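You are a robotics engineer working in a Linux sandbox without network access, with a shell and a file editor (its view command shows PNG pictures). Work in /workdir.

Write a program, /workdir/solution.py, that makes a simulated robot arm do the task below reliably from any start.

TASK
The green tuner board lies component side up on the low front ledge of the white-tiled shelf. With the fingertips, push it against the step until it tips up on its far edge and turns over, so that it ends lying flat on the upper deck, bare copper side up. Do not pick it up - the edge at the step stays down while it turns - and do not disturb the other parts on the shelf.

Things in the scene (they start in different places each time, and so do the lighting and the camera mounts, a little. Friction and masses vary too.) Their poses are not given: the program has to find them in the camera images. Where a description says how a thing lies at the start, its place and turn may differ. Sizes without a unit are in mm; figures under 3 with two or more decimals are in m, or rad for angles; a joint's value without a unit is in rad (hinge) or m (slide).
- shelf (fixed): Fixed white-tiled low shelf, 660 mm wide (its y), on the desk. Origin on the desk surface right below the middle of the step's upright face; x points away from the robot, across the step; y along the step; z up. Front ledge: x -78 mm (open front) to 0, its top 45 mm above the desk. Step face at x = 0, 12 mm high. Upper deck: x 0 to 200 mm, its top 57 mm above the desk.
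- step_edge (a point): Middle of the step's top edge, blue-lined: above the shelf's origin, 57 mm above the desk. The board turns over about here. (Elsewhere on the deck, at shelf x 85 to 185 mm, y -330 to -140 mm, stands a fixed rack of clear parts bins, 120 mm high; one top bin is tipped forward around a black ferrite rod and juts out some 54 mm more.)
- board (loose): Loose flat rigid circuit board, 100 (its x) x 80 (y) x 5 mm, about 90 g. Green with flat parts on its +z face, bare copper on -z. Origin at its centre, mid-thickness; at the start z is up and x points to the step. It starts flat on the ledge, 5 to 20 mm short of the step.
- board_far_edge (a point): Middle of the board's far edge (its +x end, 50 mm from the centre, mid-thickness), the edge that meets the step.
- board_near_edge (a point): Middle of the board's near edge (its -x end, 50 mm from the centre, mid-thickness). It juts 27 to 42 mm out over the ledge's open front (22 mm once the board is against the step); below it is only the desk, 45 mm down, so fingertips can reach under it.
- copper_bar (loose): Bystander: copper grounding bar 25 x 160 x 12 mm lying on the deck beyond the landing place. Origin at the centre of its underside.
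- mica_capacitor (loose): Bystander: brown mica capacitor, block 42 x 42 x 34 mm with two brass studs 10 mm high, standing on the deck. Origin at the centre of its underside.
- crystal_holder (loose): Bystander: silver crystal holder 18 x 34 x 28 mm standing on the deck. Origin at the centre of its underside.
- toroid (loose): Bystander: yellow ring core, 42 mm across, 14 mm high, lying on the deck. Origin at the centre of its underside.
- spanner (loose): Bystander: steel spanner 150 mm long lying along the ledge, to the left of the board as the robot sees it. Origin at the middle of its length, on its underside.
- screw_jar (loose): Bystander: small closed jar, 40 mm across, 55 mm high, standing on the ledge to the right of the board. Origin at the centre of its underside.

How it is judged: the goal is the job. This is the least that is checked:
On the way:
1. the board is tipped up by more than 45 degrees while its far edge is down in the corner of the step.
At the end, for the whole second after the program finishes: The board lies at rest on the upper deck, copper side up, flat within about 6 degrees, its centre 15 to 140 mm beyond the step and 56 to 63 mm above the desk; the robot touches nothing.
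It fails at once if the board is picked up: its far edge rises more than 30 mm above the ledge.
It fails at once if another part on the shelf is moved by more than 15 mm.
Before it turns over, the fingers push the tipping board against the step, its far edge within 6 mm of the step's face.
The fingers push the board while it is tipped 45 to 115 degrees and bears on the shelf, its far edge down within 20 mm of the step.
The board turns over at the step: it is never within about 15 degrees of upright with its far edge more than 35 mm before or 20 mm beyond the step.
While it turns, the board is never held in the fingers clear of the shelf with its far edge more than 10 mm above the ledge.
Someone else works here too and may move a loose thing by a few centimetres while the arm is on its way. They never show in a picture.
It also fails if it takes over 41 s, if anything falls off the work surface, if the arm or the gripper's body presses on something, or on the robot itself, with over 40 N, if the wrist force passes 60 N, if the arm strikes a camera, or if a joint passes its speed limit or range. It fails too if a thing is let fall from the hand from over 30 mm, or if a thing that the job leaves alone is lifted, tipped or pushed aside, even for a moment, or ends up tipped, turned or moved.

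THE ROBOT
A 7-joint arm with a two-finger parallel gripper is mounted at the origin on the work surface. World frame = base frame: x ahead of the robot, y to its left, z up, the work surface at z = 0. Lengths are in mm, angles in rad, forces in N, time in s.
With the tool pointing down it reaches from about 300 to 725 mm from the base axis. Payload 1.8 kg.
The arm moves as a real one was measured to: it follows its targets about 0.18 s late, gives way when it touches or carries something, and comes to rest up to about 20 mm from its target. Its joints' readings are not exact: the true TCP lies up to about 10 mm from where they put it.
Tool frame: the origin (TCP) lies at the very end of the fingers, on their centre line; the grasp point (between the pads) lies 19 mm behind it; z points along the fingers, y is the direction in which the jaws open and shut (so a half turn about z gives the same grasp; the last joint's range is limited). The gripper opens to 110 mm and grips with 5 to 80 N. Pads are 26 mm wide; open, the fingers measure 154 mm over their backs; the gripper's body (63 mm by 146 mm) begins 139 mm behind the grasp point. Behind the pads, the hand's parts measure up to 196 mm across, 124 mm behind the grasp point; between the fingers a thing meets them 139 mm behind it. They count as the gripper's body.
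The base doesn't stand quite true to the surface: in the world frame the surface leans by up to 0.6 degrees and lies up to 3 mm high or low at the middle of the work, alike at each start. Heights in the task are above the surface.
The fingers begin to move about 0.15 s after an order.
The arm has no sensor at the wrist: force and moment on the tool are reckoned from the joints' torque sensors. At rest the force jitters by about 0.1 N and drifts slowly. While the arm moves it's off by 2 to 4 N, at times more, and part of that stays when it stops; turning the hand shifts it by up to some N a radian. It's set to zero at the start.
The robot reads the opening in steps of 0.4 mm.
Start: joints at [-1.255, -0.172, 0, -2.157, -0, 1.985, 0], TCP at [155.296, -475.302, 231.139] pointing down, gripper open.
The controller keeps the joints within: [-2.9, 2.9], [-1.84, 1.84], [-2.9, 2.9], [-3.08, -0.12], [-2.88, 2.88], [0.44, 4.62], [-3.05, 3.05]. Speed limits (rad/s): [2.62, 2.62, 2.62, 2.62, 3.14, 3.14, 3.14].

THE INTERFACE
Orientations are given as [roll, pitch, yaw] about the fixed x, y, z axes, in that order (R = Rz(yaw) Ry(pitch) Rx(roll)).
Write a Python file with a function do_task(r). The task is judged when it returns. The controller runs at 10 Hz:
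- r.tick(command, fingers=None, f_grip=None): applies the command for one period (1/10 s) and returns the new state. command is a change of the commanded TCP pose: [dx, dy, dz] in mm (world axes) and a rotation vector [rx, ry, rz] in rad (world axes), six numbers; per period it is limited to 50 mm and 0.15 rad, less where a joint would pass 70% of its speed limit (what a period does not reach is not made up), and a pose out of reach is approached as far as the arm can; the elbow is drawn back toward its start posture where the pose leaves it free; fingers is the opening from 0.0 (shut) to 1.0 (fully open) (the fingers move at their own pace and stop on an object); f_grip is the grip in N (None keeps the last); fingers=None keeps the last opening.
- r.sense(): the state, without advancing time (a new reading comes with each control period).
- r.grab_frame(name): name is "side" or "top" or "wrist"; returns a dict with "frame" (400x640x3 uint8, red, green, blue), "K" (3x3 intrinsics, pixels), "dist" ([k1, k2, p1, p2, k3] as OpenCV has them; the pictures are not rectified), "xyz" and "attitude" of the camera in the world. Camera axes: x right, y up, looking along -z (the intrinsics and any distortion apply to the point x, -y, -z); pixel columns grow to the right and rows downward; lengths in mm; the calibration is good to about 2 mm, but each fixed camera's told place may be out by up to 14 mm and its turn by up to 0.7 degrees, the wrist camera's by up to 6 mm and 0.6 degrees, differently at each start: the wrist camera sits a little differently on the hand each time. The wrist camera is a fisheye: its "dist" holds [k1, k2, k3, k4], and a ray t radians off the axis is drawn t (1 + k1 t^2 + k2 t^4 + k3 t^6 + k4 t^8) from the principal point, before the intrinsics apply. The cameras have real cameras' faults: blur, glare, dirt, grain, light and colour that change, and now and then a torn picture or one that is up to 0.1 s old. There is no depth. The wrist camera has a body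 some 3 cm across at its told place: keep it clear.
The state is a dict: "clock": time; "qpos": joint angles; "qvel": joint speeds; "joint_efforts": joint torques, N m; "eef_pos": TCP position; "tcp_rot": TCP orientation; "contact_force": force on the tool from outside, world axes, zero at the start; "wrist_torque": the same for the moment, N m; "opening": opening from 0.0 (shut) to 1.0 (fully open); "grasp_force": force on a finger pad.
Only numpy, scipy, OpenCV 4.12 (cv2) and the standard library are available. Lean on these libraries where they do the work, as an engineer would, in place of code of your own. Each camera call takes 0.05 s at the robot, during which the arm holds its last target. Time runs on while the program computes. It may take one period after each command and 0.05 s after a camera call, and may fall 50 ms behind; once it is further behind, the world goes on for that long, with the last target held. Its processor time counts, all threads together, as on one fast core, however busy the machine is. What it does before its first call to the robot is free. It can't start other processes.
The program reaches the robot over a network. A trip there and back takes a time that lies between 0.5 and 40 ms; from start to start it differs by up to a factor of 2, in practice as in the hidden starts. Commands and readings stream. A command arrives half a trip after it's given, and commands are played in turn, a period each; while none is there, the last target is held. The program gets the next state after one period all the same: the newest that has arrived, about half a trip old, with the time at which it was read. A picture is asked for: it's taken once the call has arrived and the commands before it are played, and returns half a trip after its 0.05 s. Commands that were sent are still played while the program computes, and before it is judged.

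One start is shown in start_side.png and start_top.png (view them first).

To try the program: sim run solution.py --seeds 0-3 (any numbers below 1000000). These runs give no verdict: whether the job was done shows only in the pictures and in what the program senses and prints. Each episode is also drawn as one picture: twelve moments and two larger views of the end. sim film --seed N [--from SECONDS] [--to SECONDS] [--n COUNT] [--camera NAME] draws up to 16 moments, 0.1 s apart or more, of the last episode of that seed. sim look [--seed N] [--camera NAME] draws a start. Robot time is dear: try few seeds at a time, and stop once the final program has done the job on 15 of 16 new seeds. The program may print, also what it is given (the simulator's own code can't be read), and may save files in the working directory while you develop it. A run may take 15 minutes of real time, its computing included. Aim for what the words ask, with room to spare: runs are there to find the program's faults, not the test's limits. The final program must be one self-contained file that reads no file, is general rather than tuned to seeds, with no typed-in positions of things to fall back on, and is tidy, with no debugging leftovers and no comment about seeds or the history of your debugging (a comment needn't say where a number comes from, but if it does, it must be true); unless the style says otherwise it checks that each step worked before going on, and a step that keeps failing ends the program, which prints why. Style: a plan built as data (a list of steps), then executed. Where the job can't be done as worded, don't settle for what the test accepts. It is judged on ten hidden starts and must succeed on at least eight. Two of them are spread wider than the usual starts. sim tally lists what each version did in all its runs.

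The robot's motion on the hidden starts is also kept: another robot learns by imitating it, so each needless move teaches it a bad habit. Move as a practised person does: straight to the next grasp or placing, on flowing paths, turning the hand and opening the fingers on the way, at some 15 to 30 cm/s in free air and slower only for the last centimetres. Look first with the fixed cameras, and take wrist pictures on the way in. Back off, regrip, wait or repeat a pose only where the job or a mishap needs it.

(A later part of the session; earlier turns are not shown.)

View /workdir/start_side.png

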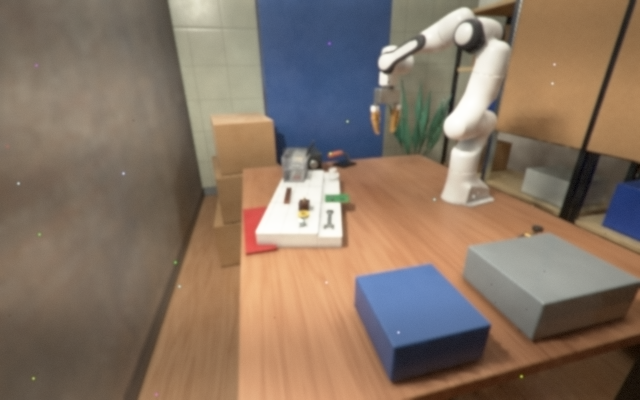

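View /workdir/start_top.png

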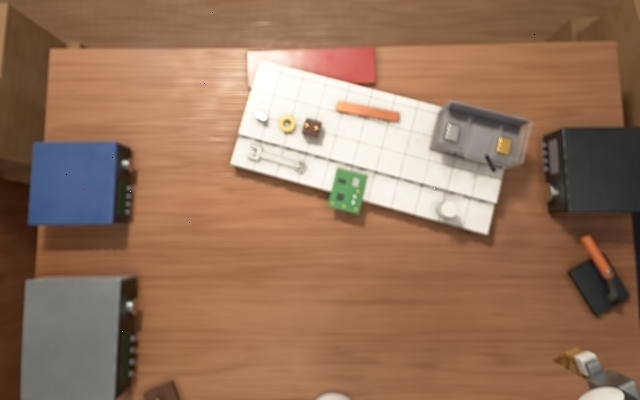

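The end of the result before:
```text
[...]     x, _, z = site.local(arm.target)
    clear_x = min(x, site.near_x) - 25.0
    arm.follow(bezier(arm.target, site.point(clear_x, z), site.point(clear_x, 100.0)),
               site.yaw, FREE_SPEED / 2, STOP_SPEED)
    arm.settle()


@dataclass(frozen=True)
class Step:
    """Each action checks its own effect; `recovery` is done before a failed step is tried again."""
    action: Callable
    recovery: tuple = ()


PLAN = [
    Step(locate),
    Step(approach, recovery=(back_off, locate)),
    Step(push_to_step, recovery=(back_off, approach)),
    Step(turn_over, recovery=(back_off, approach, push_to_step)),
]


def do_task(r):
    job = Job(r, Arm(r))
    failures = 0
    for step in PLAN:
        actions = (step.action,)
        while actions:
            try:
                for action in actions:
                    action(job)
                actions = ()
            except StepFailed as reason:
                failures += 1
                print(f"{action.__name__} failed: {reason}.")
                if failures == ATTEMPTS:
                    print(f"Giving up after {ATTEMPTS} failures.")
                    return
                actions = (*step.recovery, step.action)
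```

```bash
cd /workdir; md5sum solution.py; sim run solution.py --seeds 1000-1003; sim run solution.py --seeds 1004-1007
cat > m.py <<'E'
import cv2,glob,sys,numpy as np
ims=[]
for s in range(int(sys.argv[1]),int(sys.argv[2])+1):
    i=cv2.imread(sorted(glob.glob(f'pics/film_*_{s}.png'))[-1]);i=i[675:]
    ims.append(cv2.resize(i,None,fx=.8,fy=.8,interpolation=cv2.INTER_AREA))
cv2.imwrite('d/v.png',np.vstack([np.hstack(ims[k:k+2]) for k in range(0,len(ims),2)]))
E
python3 m.py 1000 1007
```

View /workdir/d/v.png

```text
434108fa686fea686840ae05a757acbf  solution.py
seed 1000: ran (9.25 s)
  peaks (forces smoothed over 0.04 s; joint_speed as a share of its limit): {'wrist_N': 6.7, 'joint_speed': 0.25}
  printed:
    The board lies copper side up, its centre 31 mm beyond the step.
seed 1001: ran (8.76 s)
  peaks (forces smoothed over 0.04 s; joint_speed as a share of its limit): {'wrist_N': 6.84, 'joint_speed': 0.33}
  printed:
    The board lies copper side up, its centre 29 mm beyond the step.
seed 1002: ran (9.06 s)
  peaks (forces smoothed over 0.04 s; joint_speed as a share of its limit): {'wrist_N': 6.45, 'joint_speed': 0.22}
  printed:
    The board lies copper side up, its centre 28 mm beyond the step.
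seed 1003: ran (8.97 s)
  peaks (forces smoothed over 0.04 s; joint_speed as a share of its limit): {'wrist_N': 7.5, 'joint_speed': 0.24}
  printed:
    The board lies copper side up, its centre 28 mm beyond the step.
seed 1000 drawn, picture: /workdir/pics/film_26_1000.png
seed 1001 drawn, picture: /workdir/pics/film_26_1001.png
seed 1002 drawn, picture: /workdir/pics/film_26_1002.png
seed 1003 drawn, picture: /workdir/pics/film_26_1003.png
4 run
seed 1004: ran (9.45 s)
  peaks (forces smoothed over 0.04 s; joint_speed as a share of its limit): {'wrist_N': 6.4, 'joint_speed': 0.27}
  printed:
    The board lies copper side up, its centre 28 mm beyond the step.
seed 1005: ran (9.15 s)
  peaks (forces smoothed over 0.04 s; joint_speed as a share of its limit): {'wrist_N': 7.87, 'joint_speed': 0.37}
  printed:
    The board lies copper side up, its centre 31 mm beyond the step.
seed 1006: ran (8.97 s)
  peaks (forces smoothed over 0.04 s; joint_speed as a share of its limit): {'wrist_N': 7.0, 'joint_speed': 0.23}
  printed:
    The board lies copper side up, its centre 29 mm beyond the step.
seed 1007: ran (9.79 s)
  peaks (forces smoothed over 0.04 s; joint_speed as a share of its limit): {'wrist_N': 7.16, 'joint_speed': 0.4}
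  printed:
    The board lies copper side up, its centre 30 mm beyond the step.
seed 1004 drawn, picture: /workdir/pics/film_30_1004.png
seed 1005 drawn, picture: /workdir/pics/film_30_1005.png
seed 1006 drawn, picture: /workdir/pics/film_30_1006.png
seed 1007 drawn, picture: /workdir/pics/film_30_1007.png
4 run
```

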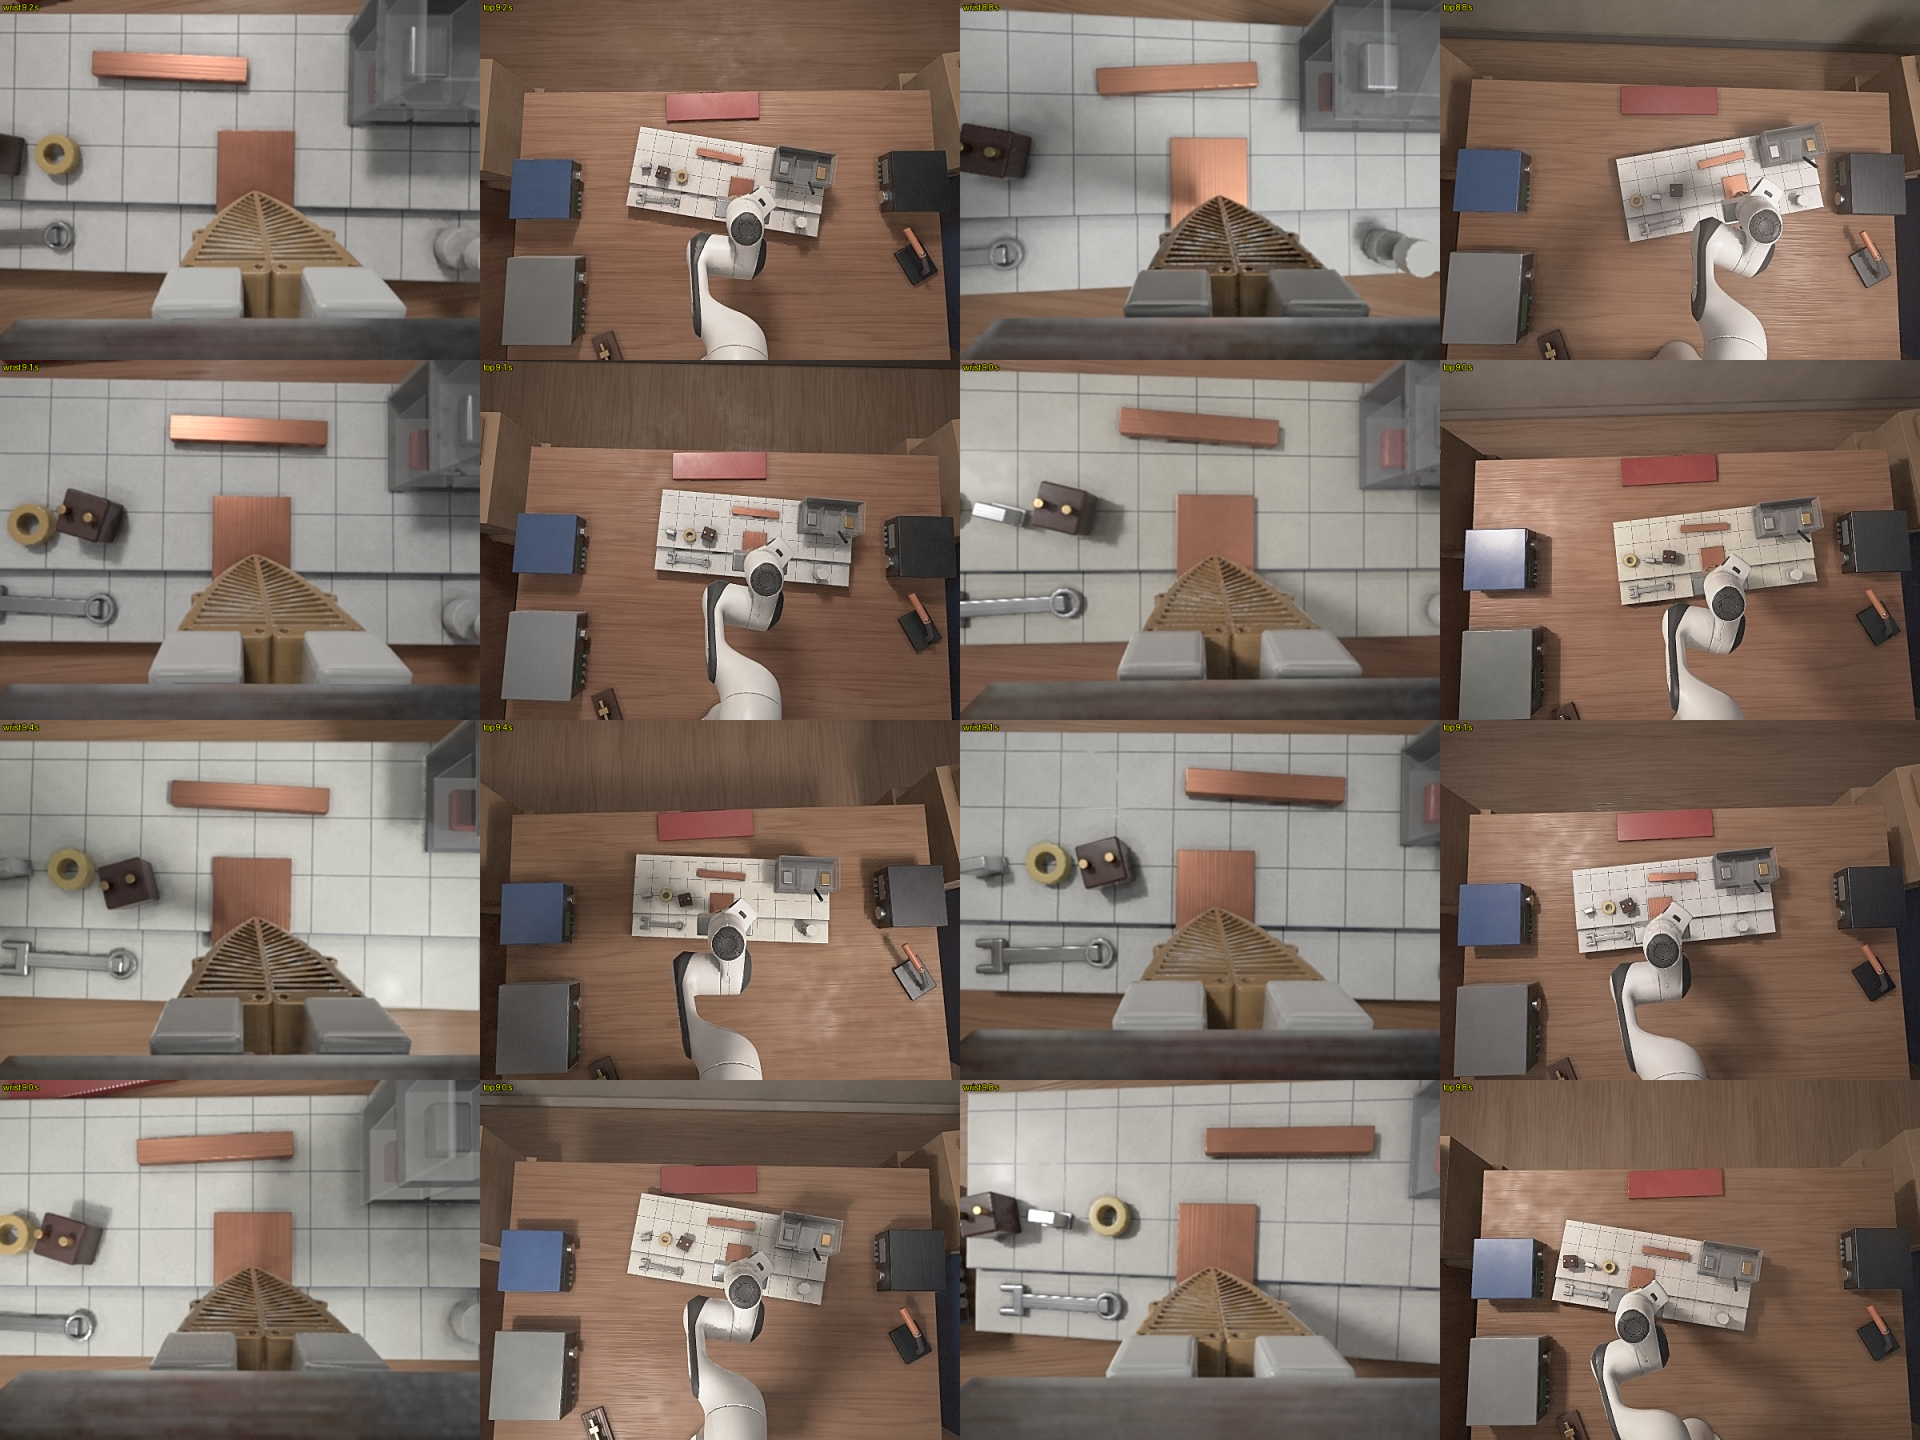

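```bash
cd /workdir; sim run solution.py --seeds 1008-1011 | grep -v drawn; sim run solution.py --seeds 1012-1015| grep -v drawn; python3 m.py 1008 1015; cp $(sim film --seed 1005 --from 4.6 --to 7.7 --n 16 --camera wrist | awk '{print $2}') d/turn.png
```

View /workdir/d/v.png

View /workdir/d/turn.png

```text
seed 1008: ran (9.27 s)
  peaks (forces smoothed over 0.04 s; joint_speed as a share of its limit): {'wrist_N': 7.77, 'joint_speed': 0.24}
  printed:
    The board lies copper side up, its centre 28 mm beyond the step.
seed 1009: ran (9.55 s)
  peaks (forces smoothed over 0.04 s; joint_speed as a share of its limit): {'wrist_N': 6.44, 'joint_speed': 0.25}
  printed:
    The board lies copper side up, its centre 29 mm beyond the step.
seed 1010: ran (8.85 s)
  peaks (forces smoothed over 0.04 s; joint_speed as a share of its limit): {'wrist_N': 7.84, 'joint_speed': 0.28}
  printed:
    The board lies copper side up, its centre 29 mm beyond the step.
seed 1011: ran (9.54 s)
  peaks (forces smoothed over 0.04 s; joint_speed as a share of its limit): {'wrist_N': 6.33, 'joint_speed': 0.23}
  printed:
    The board lies copper side up, its centre 29 mm beyond the step.
4 run
seed 1012: ran (9.45 s)
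  peaks (forces smoothed over 0.04 s; joint_speed as a share of its limit): {'wrist_N': 7.55, 'joint_speed': 0.23}
  printed:
    The board lies copper side up, its centre 29 mm beyond the step.
seed 1013: ran (8.65 s)
  peaks (forces smoothed over 0.04 s; joint_speed as a share of its limit): {'wrist_N': 9.11, 'joint_speed': 0.23}
  printed:
    The board lies copper side up, its centre 32 mm beyond the step.
seed 1014: ran (8.95 s)
  peaks (forces smoothed over 0.04 s; joint_speed as a share of its limit): {'wrist_N': 5.9, 'joint_speed': 0.28}
  printed:
    The board lies copper side up, its centre 28 mm beyond the step.
seed 1015: ran (9.45 s)
  peaks (forces smoothed over 0.04 s; joint_speed as a share of its limit): {'wrist_N': 6.5, 'joint_speed': 0.27}
  printed:
    The board lies copper side up, its centre 29 mm beyond the step.
4 run
```

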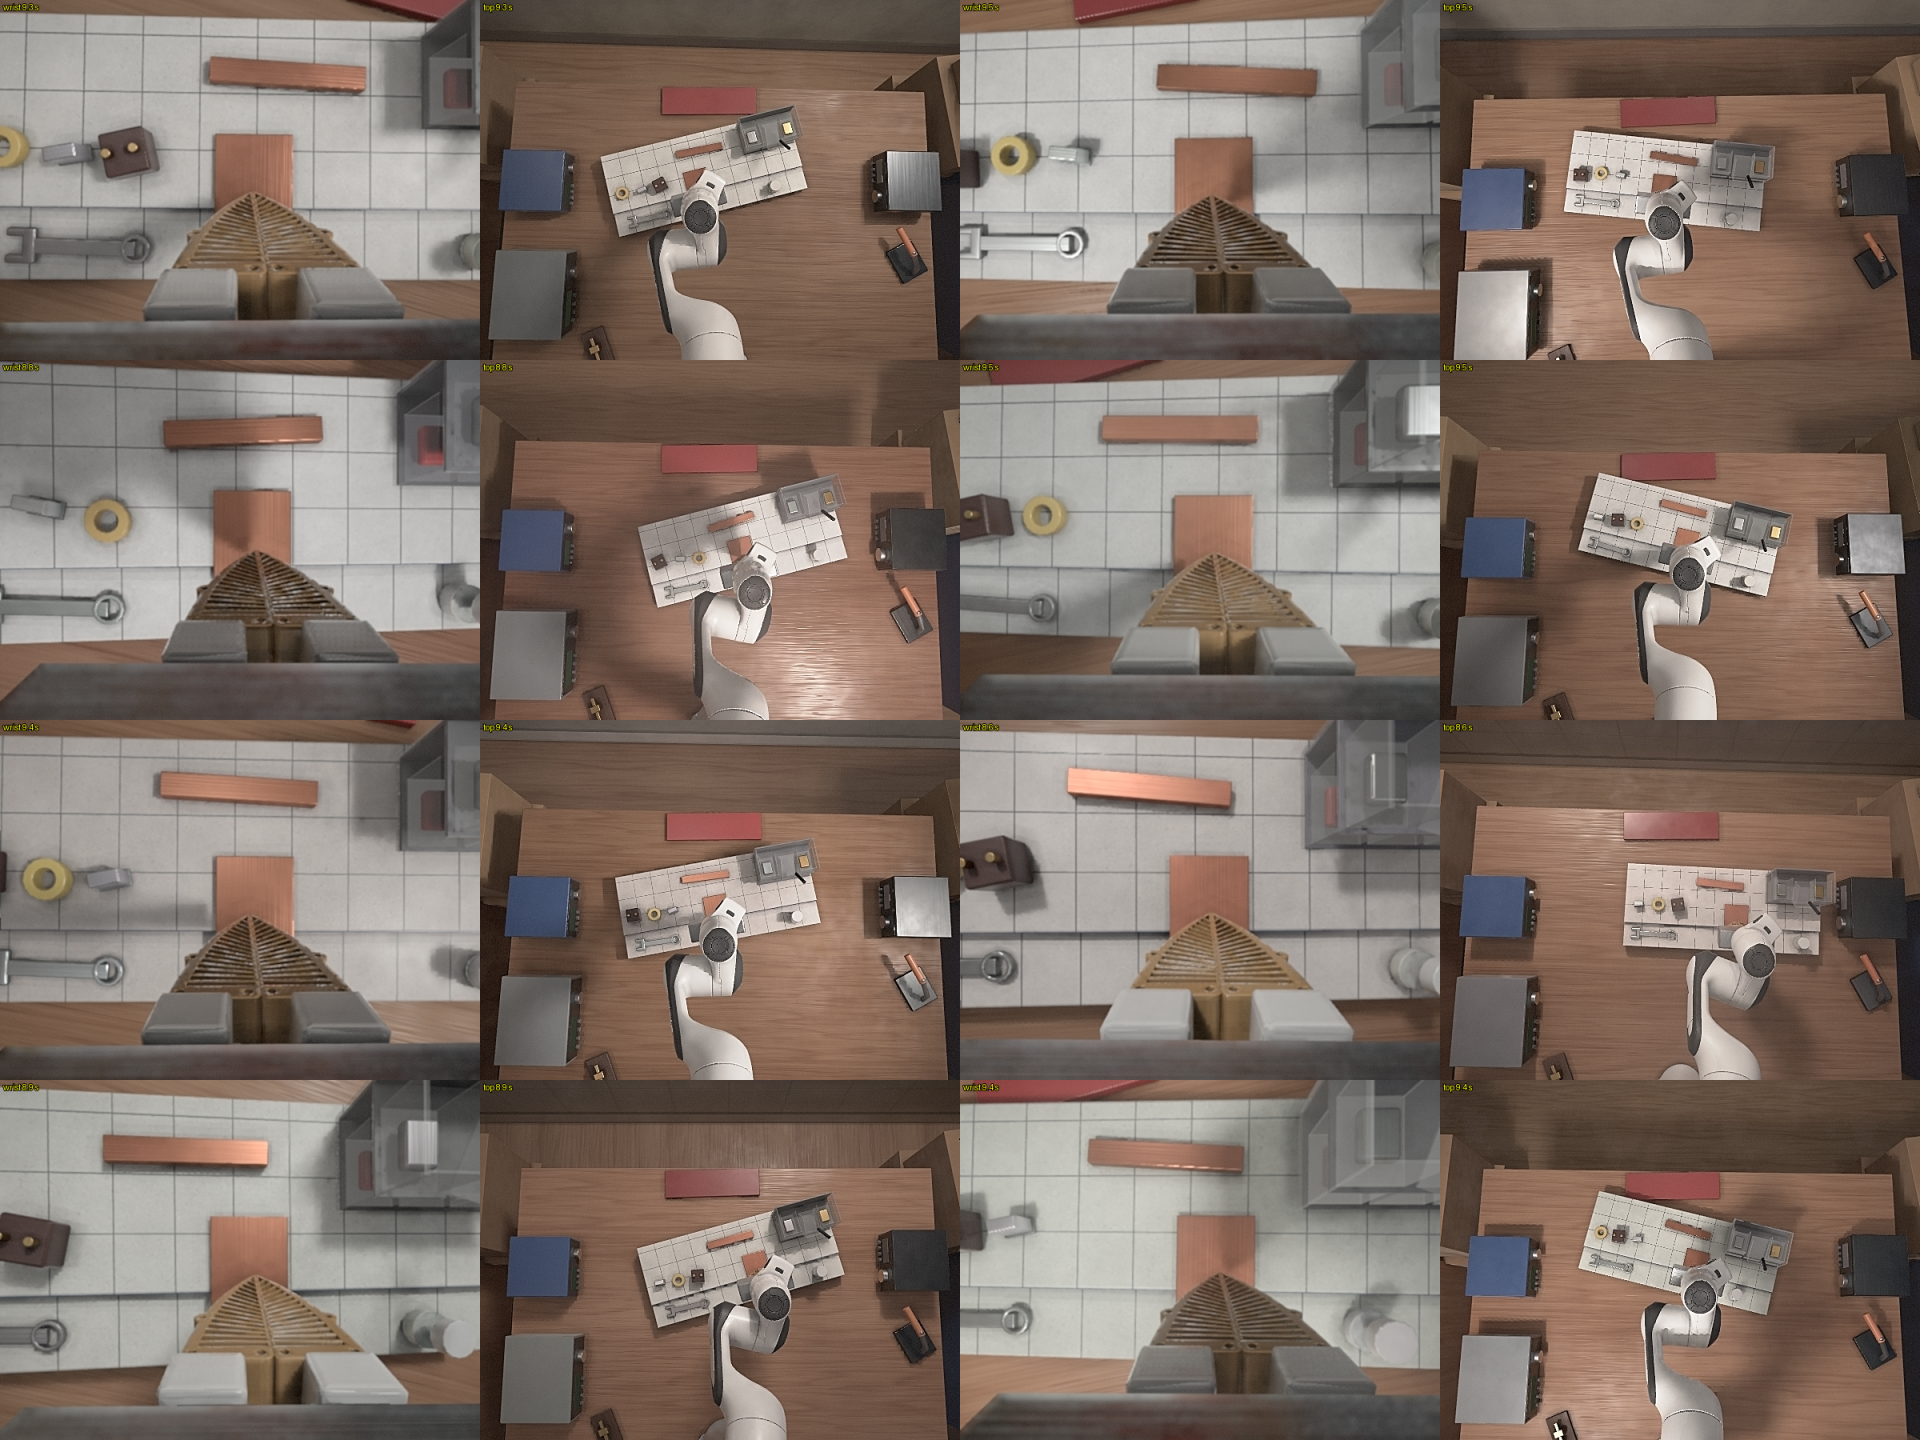

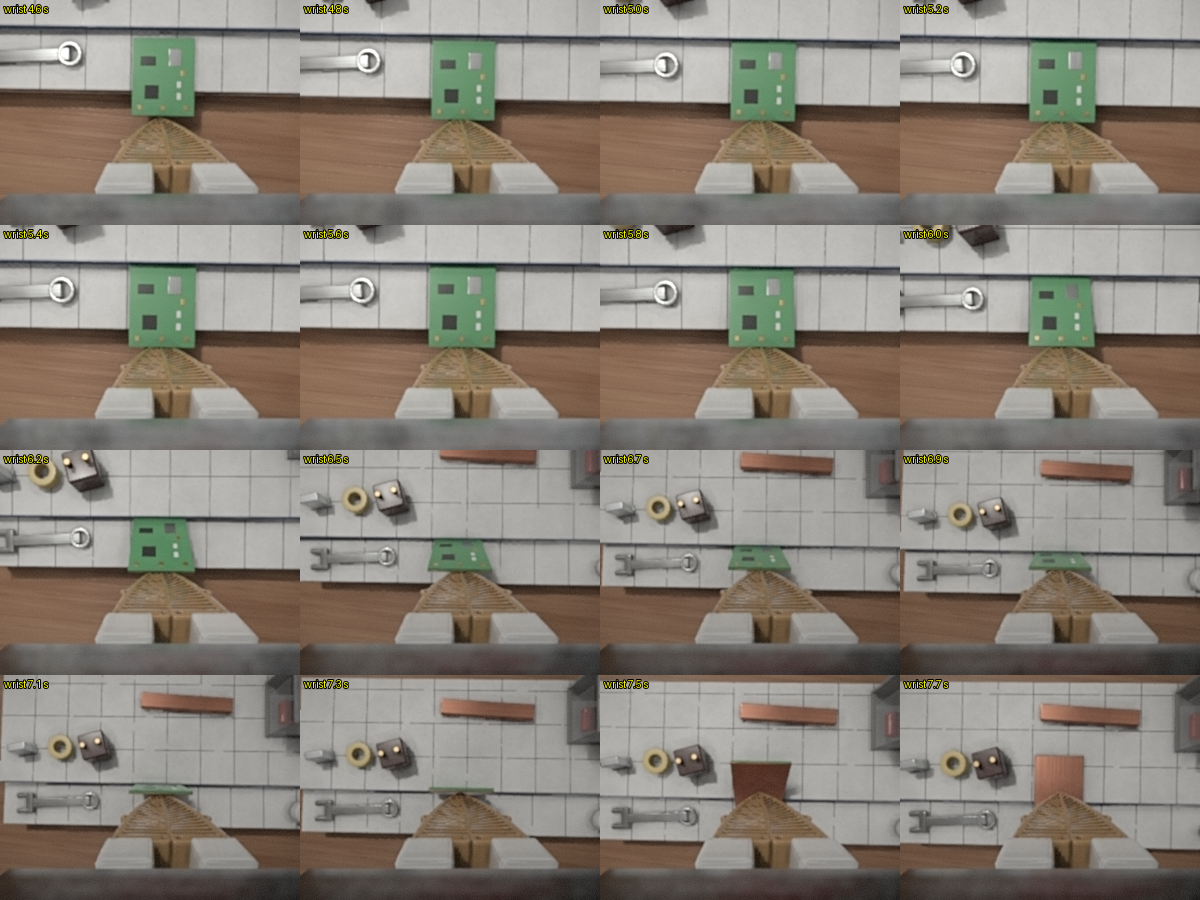

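```bash
cd /workdir; md5sum solution.py; sim tally; mkdir -p dev && mv a?.py t?.py f?.py k2.py kin.py m.py v.py probe*.py seeing.py motion.py wrap.py dev.py d looks dev/; rm -rf __pycache__; ls
```

```text
434108fa686fea686840ae05a757acbf  solution.py
version 1, probe.py: 6 runs, on seeds 0-1,9,11,18,26; peak wrist force 0 N, highest fall 0 mm, largest shift of a thing to be left alone 0 mm
version 2, probe2.py: 1 runs, on seeds 9; peak wrist force 2 N, highest fall 0 mm, largest shift of a thing to be left alone 0 mm
version 3, dev.py: 1 runs, on seeds 9; peak wrist force 4 N, highest fall 11 mm, largest shift of a thing to be left alone 0 mm
version 4, dev.py: 4 runs, on seeds 11,18,24,29; peak wrist force 12 N, highest fall 12 mm, largest shift of a thing to be left alone 0 mm
version 5, dev.py: 4 runs, on seeds 10,19,24,26; peak wrist force 7 N, highest fall 12 mm, largest shift of a thing to be left alone 0 mm
version 6, dev.py: 1 runs, on seeds 13; peak wrist force 8 N, highest fall 6 mm, largest shift of a thing to be left alone 0 mm
version 7, dev.py: 1 runs, on seeds 30; peak wrist force 7 N, highest fall 9 mm, largest shift of a thing to be left alone 0 mm
version 8, dev.py: 1 runs, on seeds 13; peak wrist force 6 N, highest fall 9 mm, largest shift of a thing to be left alone 0 mm
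version 9, dev.py: 1 runs, on seeds 24; peak wrist force 2 N, highest fall 0 mm, largest shift of a thing to be left alone 0 mm
version 10, dev.py: 1 runs, on seeds 24; peak wrist force 7 N, highest fall 12 mm, largest shift of a thing to be left alone 0 mm
version 11, dev.py: 1 runs, on seeds 5; peak wrist force 8 N, highest fall 10 mm, largest shift of a thing to be left alone 0 mm
version 12, solution.py as it stands: 16 runs, on seeds 1000-1015; peak wrist force 9 N, highest fall 12 mm, largest shift of a thing to be left alone 0 mm
dev
pics
solution.py
start_side.png
start_top.png
```

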